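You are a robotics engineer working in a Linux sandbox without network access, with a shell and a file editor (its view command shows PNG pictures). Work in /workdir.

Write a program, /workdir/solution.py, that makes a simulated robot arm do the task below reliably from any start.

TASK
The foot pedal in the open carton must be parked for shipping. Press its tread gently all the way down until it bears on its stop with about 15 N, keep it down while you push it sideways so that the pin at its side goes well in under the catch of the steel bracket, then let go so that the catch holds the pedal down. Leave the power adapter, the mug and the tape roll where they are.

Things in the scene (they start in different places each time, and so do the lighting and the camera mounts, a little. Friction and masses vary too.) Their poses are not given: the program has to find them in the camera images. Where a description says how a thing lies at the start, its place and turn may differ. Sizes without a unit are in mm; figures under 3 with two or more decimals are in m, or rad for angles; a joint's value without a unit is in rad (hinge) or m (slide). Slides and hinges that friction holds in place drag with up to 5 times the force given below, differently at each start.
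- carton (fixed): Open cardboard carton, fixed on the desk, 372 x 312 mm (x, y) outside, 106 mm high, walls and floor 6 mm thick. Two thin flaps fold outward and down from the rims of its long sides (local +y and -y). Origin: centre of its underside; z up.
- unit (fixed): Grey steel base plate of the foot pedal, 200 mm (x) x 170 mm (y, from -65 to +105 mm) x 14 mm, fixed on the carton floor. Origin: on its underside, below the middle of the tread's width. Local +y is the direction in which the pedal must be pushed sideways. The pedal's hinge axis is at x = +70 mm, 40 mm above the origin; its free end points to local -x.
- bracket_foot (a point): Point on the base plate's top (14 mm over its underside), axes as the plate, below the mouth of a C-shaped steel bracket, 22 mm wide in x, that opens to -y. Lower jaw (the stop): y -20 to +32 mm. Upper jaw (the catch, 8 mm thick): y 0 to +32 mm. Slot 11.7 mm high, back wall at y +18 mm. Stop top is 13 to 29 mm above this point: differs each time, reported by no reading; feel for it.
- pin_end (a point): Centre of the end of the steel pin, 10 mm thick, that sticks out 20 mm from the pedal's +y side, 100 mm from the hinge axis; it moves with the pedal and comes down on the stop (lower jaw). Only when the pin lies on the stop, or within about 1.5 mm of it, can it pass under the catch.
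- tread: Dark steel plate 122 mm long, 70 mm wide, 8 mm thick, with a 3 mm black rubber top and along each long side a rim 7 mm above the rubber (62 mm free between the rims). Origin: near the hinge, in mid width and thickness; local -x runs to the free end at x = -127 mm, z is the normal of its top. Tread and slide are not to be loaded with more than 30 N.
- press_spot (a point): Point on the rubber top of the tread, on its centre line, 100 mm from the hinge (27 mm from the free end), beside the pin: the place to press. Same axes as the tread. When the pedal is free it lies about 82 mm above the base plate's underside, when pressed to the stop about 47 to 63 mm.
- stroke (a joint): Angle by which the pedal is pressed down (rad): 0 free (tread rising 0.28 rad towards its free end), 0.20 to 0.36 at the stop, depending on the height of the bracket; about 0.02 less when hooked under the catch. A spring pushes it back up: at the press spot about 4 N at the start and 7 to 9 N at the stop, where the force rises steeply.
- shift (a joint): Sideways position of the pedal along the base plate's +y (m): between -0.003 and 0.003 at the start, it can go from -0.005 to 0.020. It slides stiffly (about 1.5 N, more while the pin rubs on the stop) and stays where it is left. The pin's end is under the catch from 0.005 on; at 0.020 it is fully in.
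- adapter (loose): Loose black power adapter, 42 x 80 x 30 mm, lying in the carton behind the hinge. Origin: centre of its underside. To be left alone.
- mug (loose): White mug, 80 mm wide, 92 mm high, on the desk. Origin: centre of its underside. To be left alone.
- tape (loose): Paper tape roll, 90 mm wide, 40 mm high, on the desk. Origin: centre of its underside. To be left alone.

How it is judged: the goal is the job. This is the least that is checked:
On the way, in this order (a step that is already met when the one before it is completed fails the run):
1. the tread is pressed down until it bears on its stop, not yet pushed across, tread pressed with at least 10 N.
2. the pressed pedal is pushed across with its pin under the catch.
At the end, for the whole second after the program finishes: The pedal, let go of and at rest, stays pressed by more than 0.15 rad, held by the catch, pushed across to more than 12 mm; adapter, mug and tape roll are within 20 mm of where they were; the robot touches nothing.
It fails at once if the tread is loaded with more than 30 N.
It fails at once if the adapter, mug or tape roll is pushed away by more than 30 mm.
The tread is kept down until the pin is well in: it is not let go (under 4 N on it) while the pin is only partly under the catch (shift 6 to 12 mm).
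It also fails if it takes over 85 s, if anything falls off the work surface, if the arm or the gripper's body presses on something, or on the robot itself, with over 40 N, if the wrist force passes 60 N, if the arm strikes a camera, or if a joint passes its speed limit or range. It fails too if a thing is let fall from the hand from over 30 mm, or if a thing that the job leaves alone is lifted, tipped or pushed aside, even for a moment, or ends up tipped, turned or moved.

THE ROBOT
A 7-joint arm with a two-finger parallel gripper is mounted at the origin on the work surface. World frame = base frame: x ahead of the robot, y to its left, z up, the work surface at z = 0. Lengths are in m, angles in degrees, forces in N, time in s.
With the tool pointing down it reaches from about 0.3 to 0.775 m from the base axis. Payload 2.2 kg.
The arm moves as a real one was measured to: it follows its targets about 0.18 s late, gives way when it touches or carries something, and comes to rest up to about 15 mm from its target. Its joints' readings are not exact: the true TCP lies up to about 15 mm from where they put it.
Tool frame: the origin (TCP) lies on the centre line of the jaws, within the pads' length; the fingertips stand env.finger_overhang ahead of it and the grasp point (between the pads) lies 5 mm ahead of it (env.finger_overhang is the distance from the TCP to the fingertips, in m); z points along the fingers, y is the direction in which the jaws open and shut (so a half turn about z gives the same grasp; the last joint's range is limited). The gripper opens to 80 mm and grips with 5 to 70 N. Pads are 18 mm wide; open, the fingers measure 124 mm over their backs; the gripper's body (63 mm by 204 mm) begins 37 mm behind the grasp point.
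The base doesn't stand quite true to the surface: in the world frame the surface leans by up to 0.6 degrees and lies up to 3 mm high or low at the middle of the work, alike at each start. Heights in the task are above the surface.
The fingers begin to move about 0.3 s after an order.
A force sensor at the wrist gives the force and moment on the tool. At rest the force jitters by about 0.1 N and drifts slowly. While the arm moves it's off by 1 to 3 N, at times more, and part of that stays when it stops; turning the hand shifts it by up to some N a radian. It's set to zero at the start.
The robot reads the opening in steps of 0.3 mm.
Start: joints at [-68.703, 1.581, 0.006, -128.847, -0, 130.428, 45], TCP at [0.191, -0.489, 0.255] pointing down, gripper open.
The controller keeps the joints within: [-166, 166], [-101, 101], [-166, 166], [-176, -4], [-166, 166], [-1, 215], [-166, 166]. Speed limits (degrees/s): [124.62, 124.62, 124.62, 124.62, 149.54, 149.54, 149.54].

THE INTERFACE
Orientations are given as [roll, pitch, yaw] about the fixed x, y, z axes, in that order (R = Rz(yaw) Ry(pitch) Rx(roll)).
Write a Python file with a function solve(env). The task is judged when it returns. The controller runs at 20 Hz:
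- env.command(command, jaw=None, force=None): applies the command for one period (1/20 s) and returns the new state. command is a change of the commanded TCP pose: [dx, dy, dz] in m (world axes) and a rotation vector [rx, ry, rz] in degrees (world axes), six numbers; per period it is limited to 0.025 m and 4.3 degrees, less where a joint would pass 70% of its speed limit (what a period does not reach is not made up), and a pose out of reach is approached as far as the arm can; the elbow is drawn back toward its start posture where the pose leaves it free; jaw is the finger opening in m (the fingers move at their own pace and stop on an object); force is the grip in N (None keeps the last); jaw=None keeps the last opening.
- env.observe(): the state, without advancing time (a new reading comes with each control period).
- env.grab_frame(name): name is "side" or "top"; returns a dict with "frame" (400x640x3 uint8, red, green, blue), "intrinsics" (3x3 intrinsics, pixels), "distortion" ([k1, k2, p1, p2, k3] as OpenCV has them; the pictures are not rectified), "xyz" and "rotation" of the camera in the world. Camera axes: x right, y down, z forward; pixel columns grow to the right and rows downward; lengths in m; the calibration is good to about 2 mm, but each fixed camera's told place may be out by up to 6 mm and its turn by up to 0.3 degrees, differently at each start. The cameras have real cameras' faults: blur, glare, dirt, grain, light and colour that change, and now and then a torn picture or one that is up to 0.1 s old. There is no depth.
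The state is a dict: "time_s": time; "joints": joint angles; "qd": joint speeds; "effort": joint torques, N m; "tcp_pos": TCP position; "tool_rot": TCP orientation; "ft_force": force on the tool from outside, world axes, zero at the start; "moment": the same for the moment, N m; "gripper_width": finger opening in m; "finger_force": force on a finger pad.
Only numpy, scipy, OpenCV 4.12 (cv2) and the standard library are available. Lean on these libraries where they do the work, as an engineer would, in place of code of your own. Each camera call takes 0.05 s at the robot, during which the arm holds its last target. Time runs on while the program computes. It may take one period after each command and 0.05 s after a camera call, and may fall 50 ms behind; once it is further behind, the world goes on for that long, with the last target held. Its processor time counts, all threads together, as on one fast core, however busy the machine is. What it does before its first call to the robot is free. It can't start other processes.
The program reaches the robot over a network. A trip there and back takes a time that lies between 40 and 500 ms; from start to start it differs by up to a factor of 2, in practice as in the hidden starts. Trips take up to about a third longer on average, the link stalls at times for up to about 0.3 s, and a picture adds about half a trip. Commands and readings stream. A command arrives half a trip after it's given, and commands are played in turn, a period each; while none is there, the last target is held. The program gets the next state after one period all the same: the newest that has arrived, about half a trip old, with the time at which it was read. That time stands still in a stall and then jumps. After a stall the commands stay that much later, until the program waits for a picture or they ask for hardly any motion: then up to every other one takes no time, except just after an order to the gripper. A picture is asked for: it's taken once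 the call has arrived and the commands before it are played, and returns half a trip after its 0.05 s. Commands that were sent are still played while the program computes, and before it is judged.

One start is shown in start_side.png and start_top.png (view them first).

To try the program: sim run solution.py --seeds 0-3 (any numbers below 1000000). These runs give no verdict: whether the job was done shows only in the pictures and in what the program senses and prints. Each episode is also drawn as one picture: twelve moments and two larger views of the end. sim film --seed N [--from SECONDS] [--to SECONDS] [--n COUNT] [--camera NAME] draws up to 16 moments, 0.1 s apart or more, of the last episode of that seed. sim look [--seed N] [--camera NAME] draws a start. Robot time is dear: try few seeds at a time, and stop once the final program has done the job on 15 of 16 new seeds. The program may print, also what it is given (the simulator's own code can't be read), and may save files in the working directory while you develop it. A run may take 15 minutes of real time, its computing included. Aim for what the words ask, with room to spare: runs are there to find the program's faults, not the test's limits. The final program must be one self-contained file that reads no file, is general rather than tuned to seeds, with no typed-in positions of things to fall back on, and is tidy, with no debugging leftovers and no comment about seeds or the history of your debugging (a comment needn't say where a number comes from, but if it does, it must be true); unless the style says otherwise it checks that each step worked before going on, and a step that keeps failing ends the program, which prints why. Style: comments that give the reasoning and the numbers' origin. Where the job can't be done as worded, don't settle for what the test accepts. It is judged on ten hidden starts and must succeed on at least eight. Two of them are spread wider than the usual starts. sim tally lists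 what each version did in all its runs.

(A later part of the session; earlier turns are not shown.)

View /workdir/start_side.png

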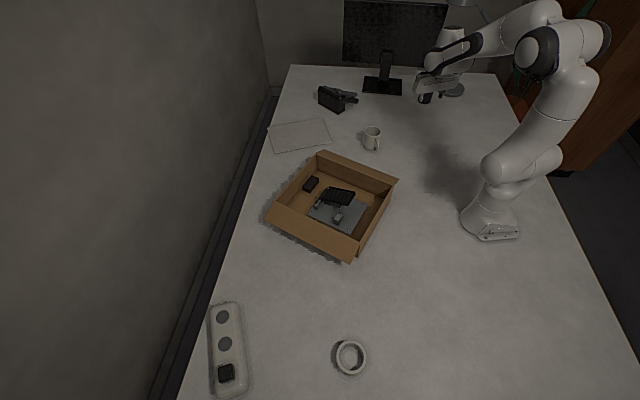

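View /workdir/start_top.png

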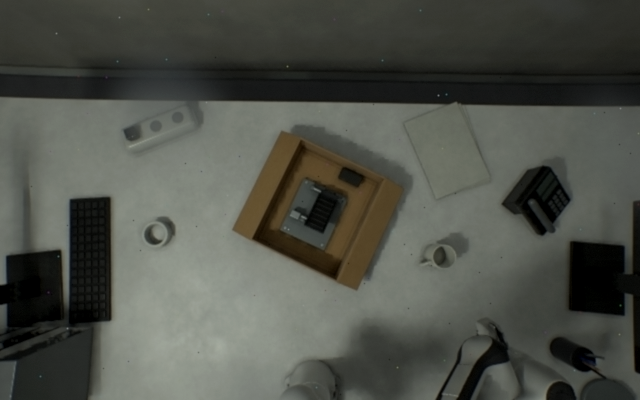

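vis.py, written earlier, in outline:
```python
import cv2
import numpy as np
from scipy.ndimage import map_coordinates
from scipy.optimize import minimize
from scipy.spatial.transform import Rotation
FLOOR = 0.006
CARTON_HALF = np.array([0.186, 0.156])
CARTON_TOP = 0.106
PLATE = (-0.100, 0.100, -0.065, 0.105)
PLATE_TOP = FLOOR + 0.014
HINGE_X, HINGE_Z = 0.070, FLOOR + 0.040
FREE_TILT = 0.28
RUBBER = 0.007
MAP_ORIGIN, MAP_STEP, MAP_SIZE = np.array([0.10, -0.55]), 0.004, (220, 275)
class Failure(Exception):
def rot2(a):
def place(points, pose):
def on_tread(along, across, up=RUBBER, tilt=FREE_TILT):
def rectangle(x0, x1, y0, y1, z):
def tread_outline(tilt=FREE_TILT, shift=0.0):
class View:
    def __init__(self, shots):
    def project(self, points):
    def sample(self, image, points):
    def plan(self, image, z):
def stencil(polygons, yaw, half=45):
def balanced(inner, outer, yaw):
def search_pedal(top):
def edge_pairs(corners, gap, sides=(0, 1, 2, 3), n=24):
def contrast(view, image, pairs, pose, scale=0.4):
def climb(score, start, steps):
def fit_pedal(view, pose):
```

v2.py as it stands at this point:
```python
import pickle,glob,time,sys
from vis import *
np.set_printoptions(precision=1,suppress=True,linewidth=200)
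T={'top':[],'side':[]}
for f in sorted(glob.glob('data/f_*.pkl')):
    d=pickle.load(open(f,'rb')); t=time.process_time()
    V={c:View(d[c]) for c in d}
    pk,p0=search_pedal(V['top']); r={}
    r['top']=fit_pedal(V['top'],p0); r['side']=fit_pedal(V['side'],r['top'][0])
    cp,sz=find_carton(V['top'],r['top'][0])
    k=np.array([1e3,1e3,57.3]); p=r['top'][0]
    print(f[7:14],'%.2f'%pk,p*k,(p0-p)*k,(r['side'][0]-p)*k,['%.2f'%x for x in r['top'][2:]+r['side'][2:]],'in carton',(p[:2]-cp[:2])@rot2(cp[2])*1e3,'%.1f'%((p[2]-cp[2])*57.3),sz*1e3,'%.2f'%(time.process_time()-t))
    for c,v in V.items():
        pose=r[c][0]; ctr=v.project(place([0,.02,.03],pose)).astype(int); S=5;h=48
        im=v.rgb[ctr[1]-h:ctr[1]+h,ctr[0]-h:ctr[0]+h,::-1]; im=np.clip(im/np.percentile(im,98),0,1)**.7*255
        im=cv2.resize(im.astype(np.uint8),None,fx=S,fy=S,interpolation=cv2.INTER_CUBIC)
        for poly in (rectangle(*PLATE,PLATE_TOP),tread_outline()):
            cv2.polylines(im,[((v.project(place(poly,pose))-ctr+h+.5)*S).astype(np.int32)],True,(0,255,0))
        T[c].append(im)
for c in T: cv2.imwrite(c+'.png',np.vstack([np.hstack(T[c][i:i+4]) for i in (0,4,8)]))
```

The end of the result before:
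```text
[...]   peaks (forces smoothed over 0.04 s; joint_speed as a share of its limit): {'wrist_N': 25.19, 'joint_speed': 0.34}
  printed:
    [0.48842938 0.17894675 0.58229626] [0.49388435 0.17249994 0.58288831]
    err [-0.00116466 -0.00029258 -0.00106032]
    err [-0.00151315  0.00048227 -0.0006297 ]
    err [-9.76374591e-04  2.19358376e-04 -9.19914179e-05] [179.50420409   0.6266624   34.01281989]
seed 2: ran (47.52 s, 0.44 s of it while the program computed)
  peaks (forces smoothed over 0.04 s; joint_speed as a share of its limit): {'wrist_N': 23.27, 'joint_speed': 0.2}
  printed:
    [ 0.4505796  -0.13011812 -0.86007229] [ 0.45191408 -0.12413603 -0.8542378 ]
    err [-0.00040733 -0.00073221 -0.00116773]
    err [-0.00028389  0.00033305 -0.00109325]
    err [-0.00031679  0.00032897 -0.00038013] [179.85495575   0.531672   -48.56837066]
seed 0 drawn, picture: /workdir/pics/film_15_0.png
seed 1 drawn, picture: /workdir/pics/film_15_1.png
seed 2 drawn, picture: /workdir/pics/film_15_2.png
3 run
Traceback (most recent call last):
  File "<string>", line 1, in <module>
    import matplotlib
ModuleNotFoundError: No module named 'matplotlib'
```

```bash
cd /workdir; cat > pl.py <<'E'
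import pickle,glob,sys
from vis import *
np.set_printoptions(precision=1,suppress=True,linewidth=200)
for f in sys.argv[2:]:
    d=pickle.load(open(f,'rb')); L=d['log']; pose=d['pose']; R=np.eye(3); R[:2,:2]=rot2(pose[2]); o=np.append(pose[:2],0.0136)
    print(f,d['F0'])
    for l in L[L[:,0]>=2][::int(sys.argv[1])]:
        if l[0]<8: print(int(l[0]),'%.1f'%l[1],(l[2:5]-o)@R*1e3,(l[5:8]-o)@R*1e3,(l[8:11]-d['F0'])@R,l[14:17])
E
python3 pl.py 8 logs/e_*
```

View /workdir/pics/film_15_0.png

```text
logs/e_0.48564.pkl [0.2 0.7 0.3]
2 13.9 [-24.4   1.6 108.1] [-21.5  -0.7 109.9] [-0.  -0.1 -0.2] [179.5   0.6  34. ]
2 14.3 [-24.4   1.6 108.1] [-21.5  -0.7 109.9] [-0.1 -0.1  0. ] [179.5   0.6  33.9]
3 14.8 [-24.4   1.6 105.3] [-21.6  -0.6 109.8] [ 0.  -0.2 -0.2] [179.5   0.6  33.9]
3 15.2 [-24.4   1.6 102.1] [-22.2  -0.4 108. ] [-0.4 -0.3 -0.3] [179.5   0.6  33.8]
3 15.5 [-24.4   1.6  98.9] [-22.2  -0.3 104.7] [-0.1  0.2 -0.4] [179.5   0.6  33.8]
3 15.9 [-24.4   1.6  95.7] [-22.3  -0.2 101.5] [-0.2 -0.1 -0.2] [179.5   0.6  33.8]
3 16.3 [-24.4   1.6  92.5] [-22.4  -0.2  98.4] [-0.2  0.  -0.2] [179.5   0.6  33.8]
3 16.8 [-24.4   1.6  89.3] [-22.5  -0.1  95.2] [-0.7  0.4  1.3] [179.5   0.6  33.7]
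3 17.2 [-24.4   1.6  86.1] [-22.5  -0.1  94.8] [-1.1  0.3  2.8] [179.5   0.5  33.7]
3 17.5 [-24.4   1.6  82.9] [-22.6  -0.1  94.2] [-1.6  0.6  4.1] [179.5   0.5  33.7]
3 17.9 [-24.4   1.6  79.7] [-23.6  -0.1  91.5] [-2.3  0.5  4.3] [179.5   0.5  33.7]
3 18.3 [-24.4   1.6  76.5] [-24.6  -0.1  88.7] [-2.6 -0.   4.9] [179.5   0.6  33.6]
3 18.8 [-24.4   1.6  73.3] [-25.5  -0.1  85.7] [-3.6  0.1  5.7] [179.5   0.7  33.6]
3 19.1 [-24.4   1.6  70.1] [-26.4  -0.1  82.7] [-4.3 -0.1  5.2] [179.6   0.8  33.6]
3 19.5 [-24.4   1.6  66.9] [-27.1  -0.2  79.8] [-4.9 -0.2  5.9] [179.6   0.9  33.5]
3 19.9 [-24.4   1.6  63.7] [-27.8  -0.2  76.8] [-4.9  0.3  6.1] [179.6   1.   33.5]
3 20.3 [-24.4   1.6  60.5] [-28.5  -0.2  73.8] [-5.2  0.4  6.5] [179.6   1.   33.5]
3 20.8 [-24.4   1.6  57.3] [-29.   -0.3  70.8] [-5.8  0.3  6.9] [179.7   1.   33.5]
3 21.1 [-24.4   1.6  54.1] [-29.3  -0.3  68.8] [-7.   0.5  9.5] [179.7   1.   33.4]
3 21.6 [-24.4   1.6  50.9] [-29.4  -0.3  68.7] [-7.5  0.9 11.9] [179.6   1.   33.4]
4 21.9 [-24.4   1.6  48.1] [-29.4  -0.4  68.6] [-8.5  0.8 14.4] [179.6   0.9  33.4]
4 22.4 [-24.4   1.6  48.1] [-29.4  -0.4  68.5] [-9.1  1.  16.3] [179.6   0.8  33.4]
4 22.8 [-24.4   1.6  48.1] [-29.4  -0.4  68.5] [-9.1  1.1 16.1] [179.6   0.8  33.4]
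4 23.1 [-24.4   1.6  48.1] [-29.4  -0.4  68.5] [-9.1  1.1 16.2] [179.6   0.8  33.4]
5 24.6 [-24.4   2.5  48.3] [-29.4  -0.4  68.5] [-9.1  1.1 16.1] [179.6   0.8  33.4]
5 25.0 [-24.4   4.9  48.8] [-29.4  -0.3  68.5] [-9.3  0.3 16.5] [179.6   0.8  33.4]
5 25.4 [-24.4   7.3  49.5] [-29.4  -0.2  68.5] [-9.8 -0.7 17. ] [179.6   0.9  33.4]
5 25.8 [-24.4   9.7  50.4] [-29.4  -0.1  68.5] [-9.9 -1.4 17.5] [179.5   0.9  33.5]
5 26.2 [-24.4  12.1  51.5] [-29.3   0.   68.5] [-10.5  -2.3  18.1] [179.5   0.9  33.5]
5 26.6 [-24.4  14.5  52.5] [-29.3   0.4  68.5] [-10.2  -3.3  17.2] [179.5   0.9  33.6]
5 26.9 [-24.4  16.9  53.4] [-29.3   0.7  68.6] [-9.5 -4.1 16.6] [179.4   0.9  33.6]
5 27.4 [-24.4  19.3  53.9] [-29.2   1.   68.6] [-10.  -5.  16.] [179.4   0.9  33.7]
5 27.8 [-24.4  21.7  54.2] [-29.1   1.3  68.6] [-10.   -5.8  15.6] [179.4   0.9  33.7]
5 28.2 [-24.4  24.1  54.4] [-29.    1.7  68.7] [-9.6 -6.8 15.3] [179.3   0.9  33.8]
5 28.6 [-24.4  26.5  54.5] [-29.    2.1  68.7] [-9.7 -8.1 15. ] [179.3   0.8  33.8]
5 29.0 [-24.4  28.9  54.5] [-29.    4.1  68.7] [-9.7 -8.  15. ] [179.3   0.8  33.8]
5 29.4 [-24.4  31.3  54.5] [-29.    6.6  68.7] [-9.6 -7.4 15.1] [179.3   0.8  33.8]
5 29.8 [-24.4  33.7  54.6] [-28.9   9.1  68.7] [-10.   -7.6  15.1] [179.3   0.8  33.8]
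5 30.2 [-24.4  36.1  54.7] [-28.9  11.5  68.6] [-9.9 -7.8 15.1] [179.3   0.8  33.8]
5 30.6 [-24.4  38.5  54.7] [-28.9  14.   68.6] [-9.4 -8.  15. ] [179.3   0.9  33.8]
5 31.0 [-24.4  40.9  54.8] [-28.9  16.4  68.6] [-9.5 -8.1 14.9] [179.3   0.9  33.8]
5 31.4 [-24.4  43.3  54.8] [-28.9  18.9  68.6] [-9.6 -7.6 15.6] [179.3   0.9  33.8]
5 31.8 [-24.4  45.7  54.9] [-28.8  21.3  68.6] [-9.8 -8.6 14.8] [179.3   0.9  33.8]
5 32.2 [-24.4  48.1  54.9] [-28.8  21.6  68.6] [-9.8 -9.1 15.1] [179.3   0.8  33.7]
5 32.6 [-24.4  50.5  54.9] [-28.7  22.   68.6] [ -9.8 -10.   14.7] [179.2   0.8  33.7]
5 33.0 [-24.4  52.9  54.6] [-27.2  24.   68.9] [-4.5 -5.3  8. ] [179.1   0.5  33.7]
5 33.4 [-24.4  55.3  52.9] [-24.9  30.2  68.7] [-6.  -8.6 11.3] [179.    0.1  33.9]
5 33.8 [-24.4  57.7  51.5] [-24.8  30.3  68.7] [-5.8 -9.8 11.6] [179.    0.1  33.9]
5 34.2 [-24.4  60.1  50.3] [-24.8  30.6  68.6] [ -6.6 -11.1  13. ] [179.    0.1  33.8]
5 34.6 [-24.4  62.5  49.9] [-24.8  30.8  68.6] [ -7.7 -12.   15.1] [179.    0.1  33.7]
5 35.0 [-24.4  64.9  50.1] [-24.7  31.1  68.6] [ -8.2 -13.2  16. ] [179.    0.1  33.6]
5 35.4 [-24.4  67.3  50.6] [-24.7  31.2  68.6] [ -8.4 -14.1  16.4] [179.    0.1  33.5]
5 35.8 [-24.4  69.7  51.3] [-24.7  31.3  68.6] [ -9.  -15.2  17.2] [178.9   0.1  33.5]
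5 36.2 [-24.4  72.1  52.1] [-24.7  31.4  68.6] [ -8.9 -16.1  16.5] [178.9   0.1  33.4]
6 36.6 [-24.4  72.1  52.1] [-24.7  31.4  68.6] [ -8.9 -17.2  16.2] [178.8   0.1  33.4]
6 37.0 [-24.4  72.1  52.1] [-24.7  31.4  68.7] [ -8.7 -17.2  16.2] [178.8   0.1  33.4]
7 38.4 [-24.4  71.7  52.1] [-24.7  31.4  68.6] [ -8.9 -17.3  16.3] [178.8   0.1  33.4]
7 38.8 [-24.4  66.7  52.1] [-24.7  31.4  68.7] [ -8.7 -16.4  15.9] [178.8   0.1  33.4]
7 39.2 [-24.4  64.1  52.1] [-24.7  31.3  68.7] [ -8.  -14.4  15.3] [178.8   0.1  33.4]
7 39.6 [-24.4  64.1  52.5] [-24.7  31.3  68.7] [ -8.  -14.3  15.2] [178.8   0.1  33.4]
7 40.0 [-24.4  64.1  54.4] [-24.7  31.3  68.7] [ -8.  -14.2  15.3] [178.8   0.1  33.4]
7 40.4 [-24.4  64.1  58.7] [-24.7  31.3  68.7] [ -7.8 -14.1  14.3] [178.8   0.1  33.4]
7 40.8 [-24.4  64.1  64.8] [-24.6  31.3  68.8] [ -7.3 -13.6  11.4] [178.8   0.1  33.4]
7 41.2 [-24.4  64.1  72.1] [-24.6  31.3  69. ] [ -6.  -13.4   7. ] [178.8   0.1  33.4]
7 41.6 [-24.4  64.1  79.4] [-24.3  31.3  70.7] [ -2.6 -14.4   0.2] [178.8  -0.   33.4]
7 42.0 [-24.4  64.1  85.6] [-24.3  31.3  70.8] [ -1.1 -14.2  -3.1] [178.8  -0.   33.4]
7 42.4 [-24.4  64.1  89.8] [-24.3  31.3  70.9] [  1.  -14.3  -7.4] [178.8  -0.   33.4]
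7 42.8 [-24.4  64.1  91.8] [-24.3  31.3  71.1] [  2.3 -14.4 -10.6] [178.8  -0.   33.4]
7 43.2 [-24.4  64.1  92.1] [-24.3  31.4  71.2] [  2.8 -14.5 -11.6] [178.8  -0.   33.3]
logs/e_0.49706.pkl [ 0.3 -0.3  0.1]
2 13.6 [-22.4  -0.8 107.5] [-21.8   0.  110.2] [-0.  -0.2  0.1] [179.8   0.5 -48.6]
2 14.0 [-22.4  -0.8 107.5] [-21.8  -0.  110.2] [-0. -0. -0.] [179.8   0.5 -48.6]
3 14.4 [-22.4  -0.8 104.7] [-21.7  -0.  109.9] [0.  0.1 0. ] [179.8   0.5 -48.6]
3 14.8 [-22.4  -0.8 101.5] [-21.8  -0.  106.9] [-0.5  0.1  0.1] [179.8   0.5 -48.6]
3 15.2 [-22.4  -0.8  98.3] [-21.8  -0.1 103.5] [-0.8  0.1 -0. ] [179.8   0.5 -48.6]
3 15.6 [-22.4  -0.8  95.1] [-21.9  -0.1 100.3] [-0.5  0.   0.3] [179.8   0.5 -48.5]
3 16.0 [-22.4  -0.8  91.9] [-22.   -0.2  97. ] [-0.1  0.   0.2] [179.8   0.5 -48.5]
3 16.4 [-22.4  -0.8  88.7] [-22.1  -0.   94.8] [-0.5 -0.2  1.3] [179.8   0.5 -48.5]
3 16.8 [-22.4  -0.8  85.5] [-22.1   0.1  94.3] [-1.7 -0.9  3.6] [179.8   0.4 -48.5]
3 17.2 [-22.4  -0.8  82.3] [-22.5   0.2  93.3] [-2.3 -1.4  4.4] [179.8   0.4 -48.5]
3 17.6 [-22.4  -0.8  79.1] [-23.5   0.3  90.6] [-2.9 -0.6  4.9] [179.8   0.5 -48.4]
3 18.0 [-22.4  -0.8  75.9] [-24.5   0.4  87.6] [-3.7 -1.3  5.8] [179.8   0.6 -48.3]
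3 18.4 [-22.4  -0.8  72.7] [-25.4   0.5  84.6] [-3.7 -0.9  6.1] [179.7   0.6 -48.2]
3 18.8 [-22.4  -0.8  69.5] [-26.2   0.6  81.7] [-4.9 -0.4  6.2] [179.7   0.7 -48.2]
3 19.2 [-22.4  -0.8  66.3] [-27.    0.7  78.7] [-5.4 -1.   6.5] [179.7   0.7 -48.1]
3 19.6 [-22.4  -0.8  63.1] [-27.6   0.7  76.1] [-5.5 -1.   6.4] [179.7   0.8 -48.1]
3 20.0 [-22.4  -0.8  59.9] [-28.3   0.8  73.1] [-5.5 -1.1  7.1] [179.7   0.8 -48. ]
3 20.4 [-22.4  -0.8  56.7] [-28.8   0.9  70.1] [-6.1 -1.2  7.3] [179.7   0.8 -48. ]
3 20.8 [-22.4  -0.8  53.5] [-29.2   0.9  67.3] [-6.5 -1.   7.8] [179.7   0.8 -48. ]
3 21.2 [-22.4  -0.8  50.3] [-29.4   1.   66.1] [-7.8 -1.8 11.3] [179.7   0.8 -47.9]
3 21.6 [-22.4  -0.8  47.1] [-29.5   0.9  65.9] [-8.6 -2.7 14.1] [179.8   0.7 -47.9]
4 22.0 [-22.4  -0.8  47.1] [-29.5   0.9  65.8] [-9.1 -3.2 17. ] [179.8   0.6 -47.9]
4 22.4 [-22.4  -0.8  47.1] [-29.5   0.9  65.8] [-9.2 -3.4 17. ] [179.9   0.6 -47.9]
4 22.8 [-22.4  -0.8  47.1] [-29.5   0.9  65.8] [-9.  -3.4 17.2] [179.9   0.6 -47.9]
5 24.1 [-22.4  -0.2  47.4] [-29.5   0.9  65.8] [-9.3 -3.4 17. ] [179.8   0.6 -47.9]
5 24.5 [-22.4   2.2  48.2] [-29.5   1.   65.8] [-8.5 -3.8 16.8] [179.8   0.6 -47.9]
5 24.9 [-22.4   4.6  48.8] [-29.6   1.2  65.9] [-7.7 -4.1 16.4] [179.8   0.5 -47.9]
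5 25.3 [-22.4   7.   49.2] [-29.6   1.4  65.9] [-7.  -4.5 15.7] [179.8   0.5 -48. ]
5 25.7 [-22.4   9.4  49.3] [-29.6   1.8  66. ] [-5.7 -4.4 13.3] [179.9   0.5 -48.1]
5 26.1 [-22.4  11.8  48.2] [-29.7   2.8  66. ] [-4.8 -4.2 12.4] [179.9   0.3 -48.1]
5 26.5 [-22.4  14.2  47.2] [-29.8   4.1  66. ] [-3.9 -4.4 12.4] [-180.     0.2  -48.2]
5 26.9 [-22.4  16.6  46.3] [-29.9   6.1  66. ] [-4.4 -4.9 13.1] [-179.9    0.1  -48.2]
5 27.3 [-22.4  19.   45.6] [-29.9   8.6  66. ] [-4.9 -4.6 13.6] [-179.9    0.   -48.2]
5 27.7 [-22.4  21.4  45.2] [-29.9  11.   66. ] [-4.8 -4.8 14.6] [-179.8   -0.   -48.2]
5 28.1 [-22.4  23.8  45. ] [-29.9  13.4  66. ] [-4.9 -4.9 14.7] [-179.8   -0.1  -48.2]
5 28.5 [-22.4  26.2  44.9] [-29.9  15.8  66. ] [-4.9 -4.6 14.8] [-179.7   -0.2  -48.2]
5 28.9 [-22.4  28.6  44.9] [-30.   18.4  66. ] [-4.9 -4.4 15. ] [-179.7   -0.2  -48.2]
5 29.3 [-22.4  31.   45. ] [-30.   19.3  66.1] [-5.5 -6.1 15.6] [-179.7   -0.2  -48.2]
5 29.7 [-22.4  33.4  45.3] [-30.   19.6  66.1] [-5.6 -7.4 15.8] [-179.7   -0.3  -48.3]
5 30.1 [-22.4  35.8  45.7] [-29.9  19.9  66.1] [-5.6 -8.7 16. ] [-179.7   -0.3  -48.4]
5 30.5 [-22.4  38.2  46.2] [-29.9  20.2  66.1] [-5.9 -9.8 16. ] [-179.7   -0.3  -48.5]
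5 30.6 [-22.4  40.6  46.6] [-29.9  20.3  66.1] [ -6.1 -10.3  16. ] [-179.8   -0.2  -48.5]
5 31.3 [-22.4  43.   47. ] [-29.8  20.7  66.1] [ -5.5 -11.2  15.9] [-179.9   -0.1  -48.6]
5 31.7 [-22.4  45.4  47.4] [-29.8  21.   66.2] [ -5.5 -12.1  16. ] [179.9   0.  -48.7]
5 32.1 [-22.4  47.8  47.8] [-29.7  21.3  66.2] [ -5.8 -13.1  15.9] [179.8   0.2 -48.8]
5 32.5 [-22.4  50.2  48.2] [-29.6  21.7  66.2] [ -5.8 -14.2  15.8] [179.7   0.3 -48.8]
5 32.9 [-22.4  52.6  48.6] [-29.6  21.9  66.3] [ -5.8 -15.6  16. ] [179.6   0.4 -48.9]
6 33.3 [-22.4  53.8  48.8] [-28.6  25.   66.3] [ -5.1 -14.1  15.6] [179.6   0.4 -48.9]
6 33.7 [-22.4  53.8  48.8] [-27.8  27.5  66.3] [ -4.9 -14.3  15. ] [179.6   0.3 -48.9]
6 34.1 [-22.4  53.8  48.8] [-27.8  27.5  66.3] [ -5.  -14.2  15.3] [179.6   0.3 -48.9]
7 35.4 [-22.4  51.3  48.8] [-27.8  27.5  66.3] [ -5.1 -14.1  15.2] [179.6   0.3 -48.9]
7 35.8 [-22.4  46.3  48.8] [-27.8  27.5  66.3] [ -5.8 -13.   15.2] [179.6   0.3 -48.9]
7 36.2 [-22.4  45.8  48.8] [-27.7  27.4  66.3] [ -6.2 -12.3  15. ] [179.6   0.3 -48.9]
7 36.6 [-22.4  45.8  49.8] [-27.7  27.4  66.3] [ -6.2 -12.3  15.2] [179.6   0.3 -48.9]
7 37.0 [-22.4  45.8  52.9] [-27.8  27.4  66.3] [ -6.1 -12.1  15.1] [179.6   0.3 -48.9]
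7 37.4 [-22.4  45.8  58.2] [-27.8  27.4  66.3] [ -5.6 -11.7  14.9] [179.6   0.3 -48.9]
7 37.8 [-22.4  45.8  65.1] [-27.8  27.3  66.4] [ -4.4 -10.8  12.1] [179.6   0.3 -48.9]
7 38.2 [-22.4  45.8  72.5] [-25.8  33.   68.8] [-0.3 -0.7  0.6] [179.9  -0.  -48.5]
7 38.6 [-22.4  45.8  79.4] [-25.3  34.7  68.9] [-0.1 -3.9 -0.4] [179.8   0.  -48.5]
7 39.0 [-22.4  45.8  84.6] [-25.3  34.8  69.3] [ 0.1 -3.6 -2.9] [179.6   0.3 -48.5]
7 39.4 [-22.4  45.8  87.7] [-25.2  34.8  70.3] [-0.5 -3.2 -3.2] [179.4   0.6 -48.5]
7 39.8 [-22.4  45.8  88.7] [-25.   34.9  73.7] [-0.8 -3.7 -2.6] [179.4   0.6 -48.5]
logs/e_0.50322.pkl [-0.7 -0.2  0.2]
2 14.0 [-23.7  -0.3 108.4] [-21.5   0.1 110. ] [ 0.1 -0.   0.1] [179.1   0.4  -8.3]
2 14.4 [-23.7  -0.3 108.4] [-21.5   0.1 110. ] [-0.1  0.1 -0. ] [179.1   0.4  -8.3]
3 14.8 [-23.7  -0.3 105.6] [-21.5   0.1 110. ] [-0.  -0.1 -0.1] [179.1   0.4  -8.3]
3 15.2 [-23.7  -0.3 102.4] [-21.9   0.1 108.4] [-0.2 -0.2  0. ] [179.1   0.4  -8.3]
3 15.6 [-23.7  -0.3  99.2] [-22.    0.1 105. ] [ 0.3 -0.5  0. ] [179.1   0.4  -8.3]
3 16.0 [-23.7  -0.3  96. ] [-22.1   0.1 101.7] [-0.2  0.  -0.1] [179.1   0.4  -8.3]
3 16.4 [-23.7  -0.3  92.8] [-22.2   0.1  98.6] [-0.5 -0.4  0.1] [179.1   0.4  -8.3]
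3 16.8 [-23.7  -0.3  89.6] [-22.2   0.1  97.5] [-0.3  0.2  1.4] [179.1   0.4  -8.3]
3 17.2 [-23.7  -0.3  86.4] [-22.2   0.2  97. ] [-0.9 -0.1  3. ] [179.2   0.4  -8.3]
3 17.6 [-23.7  -0.3  83.2] [-22.5   0.2  96.2] [-1.7  0.2  3.9] [179.2   0.3  -8.3]
3 18.0 [-23.7  -0.3  80. ] [-23.5   0.2  93.3] [-2.7 -0.   4.5] [179.2   0.5  -8.3]
3 18.4 [-23.7  -0.3  76.8] [-24.5   0.2  90.5] [-3.1 -0.2  5.3] [179.2   0.6  -8.3]
3 18.8 [-23.7  -0.3  73.6] [-25.3   0.2  87.8] [-3.6  0.2  5.4] [179.2   0.7  -8.3]
3 19.2 [-23.7  -0.3  70.4] [-26.2   0.3  84.8] [-4.1  0.1  6.2] [179.2   0.8  -8.3]
3 19.6 [-23.7  -0.3  67.2] [-26.9   0.3  81.9] [-4.   0.1  6. ] [179.2   0.9  -8.3]
3 20.0 [-23.7  -0.3  64. ] [-27.6   0.3  79. ] [-4.9 -0.1  6.3] [179.2   1.   -8.3]
3 20.4 [-23.7  -0.3  60.8] [-28.2   0.3  76. ] [-5.3 -0.   6.8] [179.2   1.1  -8.3]
3 20.8 [-23.7  -0.3  57.6] [-28.7   0.3  73.2] [-5.6 -0.5  7.1] [179.2   1.1  -8.3]
3 21.2 [-23.7  -0.3  54.4] [-28.9   0.3  72.3] [-6.4 -0.5  9.6] [179.2   1.1  -8.3]
3 21.6 [-23.7  -0.3  51.2] [-28.9   0.3  72.2] [-7.6 -0.4 11.4] [179.2   1.1  -8.3]
3 22.0 [-23.7  -0.3  48. ] [-29.    0.3  72.1] [-8.1 -0.5 13.7] [179.2   1.1  -8.3]
4 22.4 [-23.7  -0.3  47.6] [-29.    0.2  72. ] [-8.7 -0.5 15.4] [179.2   1.   -8.3]
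4 22.8 [-23.7  -0.3  47.6] [-29.    0.2  72. ] [-9.1 -0.7 15.5] [179.2   1.   -8.3]
4 23.2 [-23.7  -0.3  47.6] [-29.    0.2  72. ] [-8.9 -0.5 15.4] [179.2   1.   -8.3]
5 24.8 [-23.7  -0.   47.7] [-29.    0.2  72. ] [-8.8 -0.5 15.4] [179.2   1.   -8.3]
5 25.2 [-23.7   2.4  47.8] [-29.    0.3  72. ] [-8.7 -1.4 15.7] [179.2   1.   -8.3]
5 25.6 [-23.7   4.8  48.2] [-29.    0.4  72. ] [-8.9 -2.3 16.2] [179.2   1.   -8.2]
5 26.0 [-23.7   7.2  48.7] [-29.    0.6  72. ] [-8.7 -3.2 16.7] [179.1   1.   -8.2]
5 26.4 [-23.7   9.6  49.3] [-29.    0.9  72. ] [-8.6 -4.2 16.5] [179.1   1.   -8.1]
5 26.8 [-23.7  12.   49.9] [-28.9   1.2  72. ] [-8.7 -5.  16.7] [179.    1.   -8.1]
5 27.2 [-23.7  14.4  50.5] [-28.9   1.4  72. ] [-8.4 -5.5 16.3] [179.    1.   -8.1]
5 27.6 [-23.7  16.8  51.1] [-28.9   1.7  72.1] [-8.2 -6.2 16.5] [178.9   0.9  -8. ]
5 28.0 [-23.7  19.2  51.4] [-28.9   3.8  72.2] [-6.9 -5.6 14.8] [178.9   0.9  -7.8]
5 28.4 [-23.7  21.6  50.6] [-28.8   7.   72.3] [-6.1 -5.2 12. ] [179.    0.7  -7.5]
5 28.8 [-23.7  24.   49.3] [-28.8   9.2  72.3] [-5.8 -5.4 11.7] [179.    0.7  -7.3]
5 29.2 [-23.7  26.4  48.2] [-28.8  10.9  72.2] [-5.7 -6.1 12.4] [179.    0.6  -7.1]
5 29.6 [-23.7  28.8  47.4] [-28.8  12.9  72.2] [-5.7 -5.3 12.6] [179.    0.5  -7. ]
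5 30.0 [-23.7  31.2  46.6] [-28.8  14.9  72.2] [-5.4 -5.9 13.5] [179.    0.5  -6.8]
5 30.4 [-23.7  33.6  46.1] [-28.9  16.9  72.2] [-5.  -5.8 13.7] [179.    0.4  -6.6]
5 30.8 [-23.7  36.   45.7] [-28.9  18.8  72.2] [-5.2 -5.8 14.4] [179.1   0.3  -6.5]
5 31.2 [-23.7  38.4  45.5] [-28.9  21.1  72.2] [-4.3 -5.8 14.4] [179.1   0.3  -6.4]
5 31.6 [-23.7  40.8  45.2] [-29.   23.   72.2] [-4.6 -6.4 14.4] [179.1   0.2  -6.5]
5 32.0 [-23.7  43.2  45. ] [-29.   23.2  72.2] [-4.3 -7.2 14.6] [179.    0.2  -6.5]
5 32.4 [-23.7  45.6  44.8] [-29.   23.5  72.2] [-4.1 -8.1 14.7] [179.    0.1  -6.6]
5 32.8 [-23.7  48.   44.7] [-29.   23.8  72.2] [-4.1 -9.2 14.9] [178.9   0.1  -6.6]
5 33.2 [-23.7  50.4  44.7] [-28.9  24.1  72.2] [-3.9 -9.7 14.9] [178.9   0.1  -6.7]
5 33.6 [-23.7  52.8  44.7] [-28.9  24.5  72.2] [ -4.3 -10.5  15. ] [178.8   0.1  -6.7]
5 34.0 [-23.7  55.2  44.7] [-28.8  24.9  72.2] [ -4.6 -11.7  15.3] [178.8   0.1  -6.8]
5 34.4 [-23.7  57.6  44.7] [-28.8  25.2  72.2] [ -4.5 -12.6  15.2] [178.7   0.   -6.8]
5 34.8 [-23.7  60.   44.9] [-28.7  25.7  72.2] [ -4.6 -13.5  15.8] [178.6   0.   -6.8]
5 35.2 [-23.7  62.4  45.1] [-28.5  26.5  72.3] [ -5.  -14.2  15.7] [178.6  -0.   -6.9]
5 35.6 [-23.7  64.8  45.3] [-28.5  26.5  72.3] [ -5.  -15.5  16. ] [178.5  -0.   -6.9]
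5 36.0 [-23.7  67.2  45.5] [-27.8  29.   72.3] [ -3.8 -14.1  15.2] [178.5  -0.1  -6.9]
5 36.4 [-23.7  69.6  45.4] [-26.7  32.6  72.3] [ -4.1 -15.1  14.8] [178.5  -0.2  -6.9]
5 36.8 [-23.7  72.   45.1] [-26.   35.   72.3] [ -3.3 -14.6  14.9] [178.5  -0.3  -6.9]
5 37.2 [-23.7  74.4  45.1] [-25.3  37.5  72.2] [ -2.5 -14.   14.5] [178.5  -0.4  -6.9]
5 37.6 [-23.7  76.8  44.9] [-24.9  39.4  72.2] [ -2.7 -15.1  14.8] [178.5  -0.4  -6.9]
6 38.0 [-23.7  77.7  44.9] [-24.9  39.5  72.2] [ -2.8 -14.7  14.3] [178.5  -0.4  -7. ]
6 38.4 [-23.7  77.7  44.9] [-24.7  40.3  72.2] [ -4.5 -16.3  16.2] [178.5  -0.5  -7. ]
7 39.9 [-23.7  77.7  44.9] [-24.7  40.3  72.2] [ -4.5 -16.5  16.1] [178.5  -0.5  -7. ]
7 40.2 [-23.7  74.4  44.9] [-24.7  40.2  72.2] [ -4.6 -16.1  16. ] [178.5  -0.5  -7. ]
7 40.6 [-23.7  69.9  44.9] [-24.7  40.1  72.2] [ -4.8 -14.2  15.6] [178.5  -0.5  -7. ]
7 41.0 [-23.7  69.7  45. ] [-24.7  40.1  72.2] [ -5.1 -13.3  15.8] [178.5  -0.5  -7. ]
7 41.4 [-23.7  69.7  46.2] [-24.7  40.1  72.2] [ -5.  -13.4  15.7] [178.5  -0.5  -7. ]
7 41.8 [-23.7  69.7  49.6] [-24.6  40.1  72.2] [ -4.9 -13.5  15.7] [178.5  -0.5  -7. ]
7 42.2 [-23.7  69.7  55.1] [-24.6  40.1  72.2] [ -4.9 -13.4  15.5] [178.5  -0.5  -7. ]
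7 42.6 [-23.7  69.7  62.1] [-24.6  40.1  72.4] [ -3.9 -13.3  12.3] [178.5  -0.5  -7. ]
7 43.0 [-23.7  69.7  69.5] [-24.5  40.1  72.6] [ -2.2 -12.    7.4] [178.5  -0.4  -7. ]
7 43.4 [-23.7  69.7  76.3] [-24.2  40.1  74.1] [ -1.7 -12.6   5.5] [178.4  -0.3  -7. ]
7 43.8 [-23.7  69.7  81.3] [-24.1  40.1  74.6] [  0.4 -12.   -0.1] [178.4  -0.2  -7. ]
7 44.2 [-23.7  69.7  84.1] [-24.1  40.1  74.7] [  1.5 -11.5  -2.8] [178.4  -0.2  -7. ]
7 44.6 [-23.7  69.7  84.9] [-24.   40.1  74.8] [  2.1 -11.4  -4.5] [178.4  -0.2  -7. ]
```

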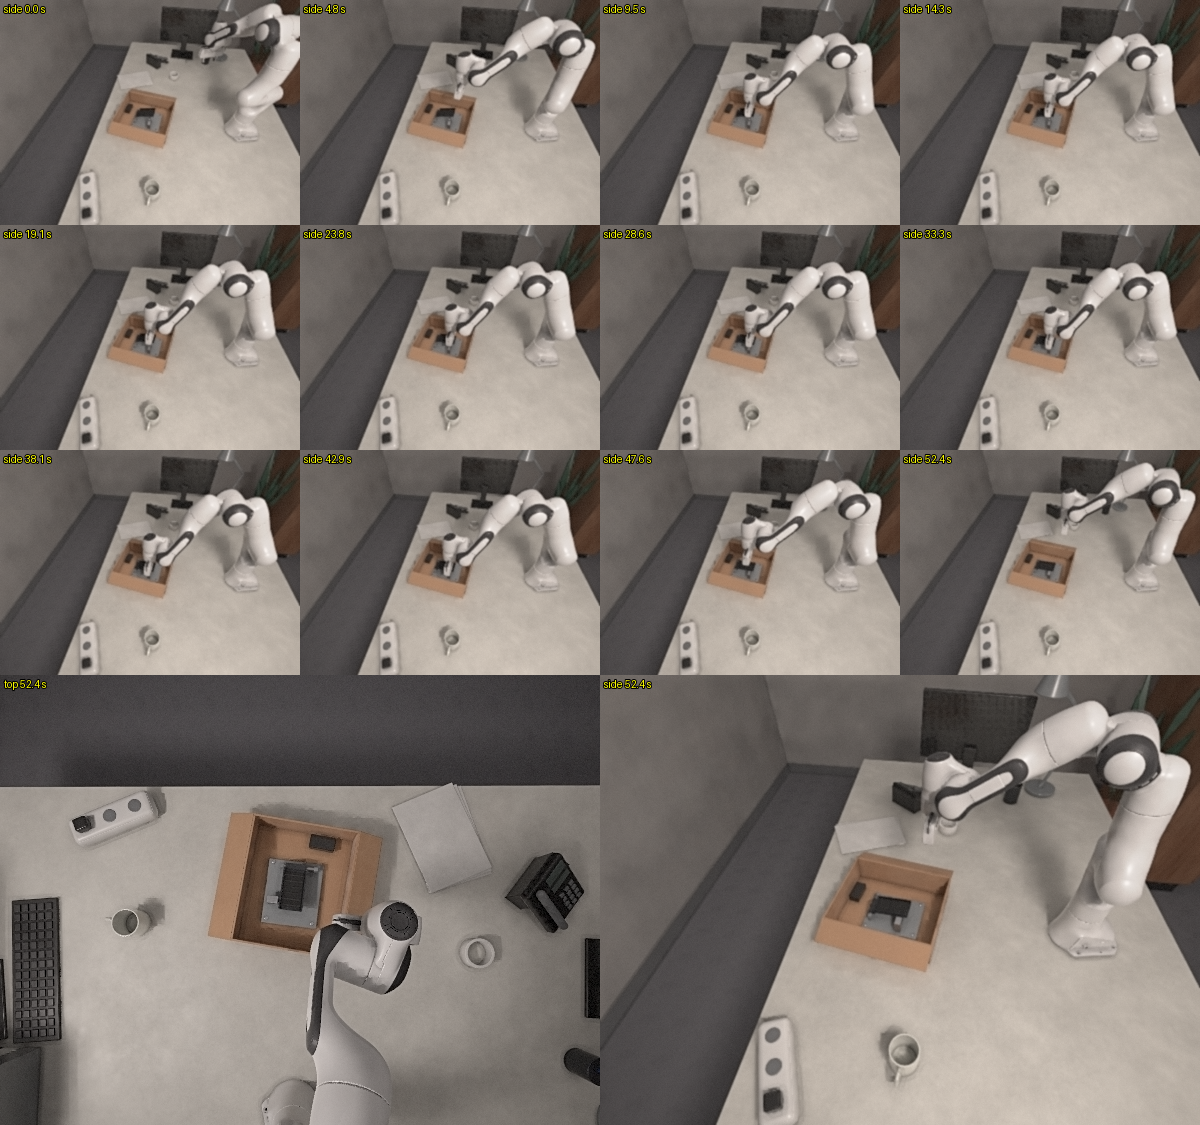

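```bash
cd /workdir; sed -i 's/^RUBBER = .*/RUBBER = 0.015/' vis.py; cat > v3.py <<'E'
import pickle,glob,sys
from vis import *
rows=[]
for f in sys.argv[1:]:
    d=pickle.load(open(f,'rb')); row=[]
    for n,c in [('high','side'),('hover','side'),('across','side'),('hover','top'),('end','top')]:
        v=View(d['pics'][n][c]); s=d['pics'][n]['state']; R=Rotation.from_euler('xyz',s['tool_rot'],degrees=True).as_matrix()
        pose=d['p'] if c=='top' else d['p2']
        tip=s['tcp_pos']+R[:,2]*.0136
        ctr=v.project(tip+[0,0,.02] if n!='end' else place([0,.02,.03],pose)).astype(int); h=32 if c=='side' else 48; S=384//(2*h)
        im=v.rgb[ctr[1]-h:ctr[1]+h,ctr[0]-h:ctr[0]+h,::-1]; im=np.clip(im/np.percentile(im,98),0,1)**.7*255
        im=cv2.resize(im.astype(np.uint8),None,fx=S,fy=S,interpolation=cv2.INTER_CUBIC)
        P=[rectangle(-.009,.009,-.009,.009,0)@R.T+tip, rectangle(-.0315,.0315,-.102,.102,-.0456)@R.T+tip] if n!='end' else [place(tread_outline(0,.02),pose)]
        for poly in P: cv2.polylines(im,[((v.project(poly)-ctr+h+.5)*S).astype(np.int32)],True,(0,255,0))
        row.append(im)
    rows.append(np.hstack(row))
cv2.imwrite('hand.png',np.vstack(rows))
E
python3 v3.py logs/e_*; python3 v2.py
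```

View /workdir/hand.png

```text
0.48249 0.28 [595.1  73.2  -9.3] [ 0.9 -3.2 -2.7] [3.1 8.4 0.2] ['0.64', '-0.09', '0.57', '0.56'] in carton [-26.8  -9. ] 3.3 [372.3 444.7] 0.57
0.48564 0.46 [487.6 178.2  33.4] [ 4.4 -0.2  2.6] [ 5.6 -4.8  0.5] ['0.57', '0.83', '0.76', '0.90'] in carton [-31.1 -17.4] -1.4 [372.7 448.7] 0.62
0.48669 0.90 [555.9 -75.5 -28.9] [ 0.1  1.5 -1.1] [ 3.   5.2 -0.7] ['0.74', '0.99', '0.67', '0.63'] in carton [-20.6 -23.6] -4.2 [369.5 440.7] 0.49
0.49257 0.12 [597.9 -81.6 -35.7] [ 6.1 -0.4 -0.3] [13.7 -2.6  1.5] ['0.32', '0.55', '0.50', '0.43'] in carton [-36.6 -12.1] -4.7 [365.6 439.7] 0.48
0.49563 0.36 [454.2  49.6 -17.2] [ 1.8  0.4 -0.8] [1.8 3.6 0.4] ['0.53', '0.79', '0.60', '0.87'] in carton [-35.8 -18.4] -5.9 [369.5 441.7] 0.54
0.49599 0.36 [639.  -62.1  30.6] [ 1.   0.1 -0.6] [-6.  13.   0.1] ['0.54', '0.89', '0.43', '0.83'] in carton [-17.5 -10.9] 4.7 [369.3 443.3] 0.50
0.49706 1.04 [ 450.5 -129.7  -49.4] [ 1.5 -0.3  1.4] [ 4.  10.2  0.9] ['0.80', '0.99', '0.63', '0.80'] in carton [-22.  -15.3] -4.9 [374.8 449.8] 0.51
0.50322 0.24 [627.8 -17.4  -7.5] [ 4.2 -0.6 -4.5] [-7.6  4.4 -0.4] ['0.41', '0.69', '0.59', '0.82'] in carton [-19.2 -10.3] 2.7 [375.1 446.5] 0.46
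0.51008 0.47 [444.7 -43.5  -6.3] [-0.7 -2.5  0.3] [-0.6  5.5 -0.4] ['0.64', '0.89', '0.58', '0.56'] in carton [-31.  -20.6] -3.6 [372.5 445. ] 0.48
0.51761 0.92 [590.   57.   14.8] [2.  1.  3.2] [-1.5 -2.4  0.2] ['0.78', '0.96', '0.52', '0.54'] in carton [-15.  -22.5] -1.7 [378.1 446.1] 0.47
0.52242 0.53 [552.4 -29.  -24.5] [-0.4 -1.   0.5] [-2.   9.8 -0.1] ['0.67', '0.93', '0.54', '0.63'] in carton [-25.2 -26.1] 3.8 [369.8 442.4] 0.54
0.52278 0.74 [487.5 -64.9  -5.6] [ 0.5 -1.1 -0.4] [ 2.6  5.9 -0.8] ['0.71', '0.98', '0.61', '0.65'] in carton [-10.4 -17.5] -1.9 [375.  444.4] 0.46
```

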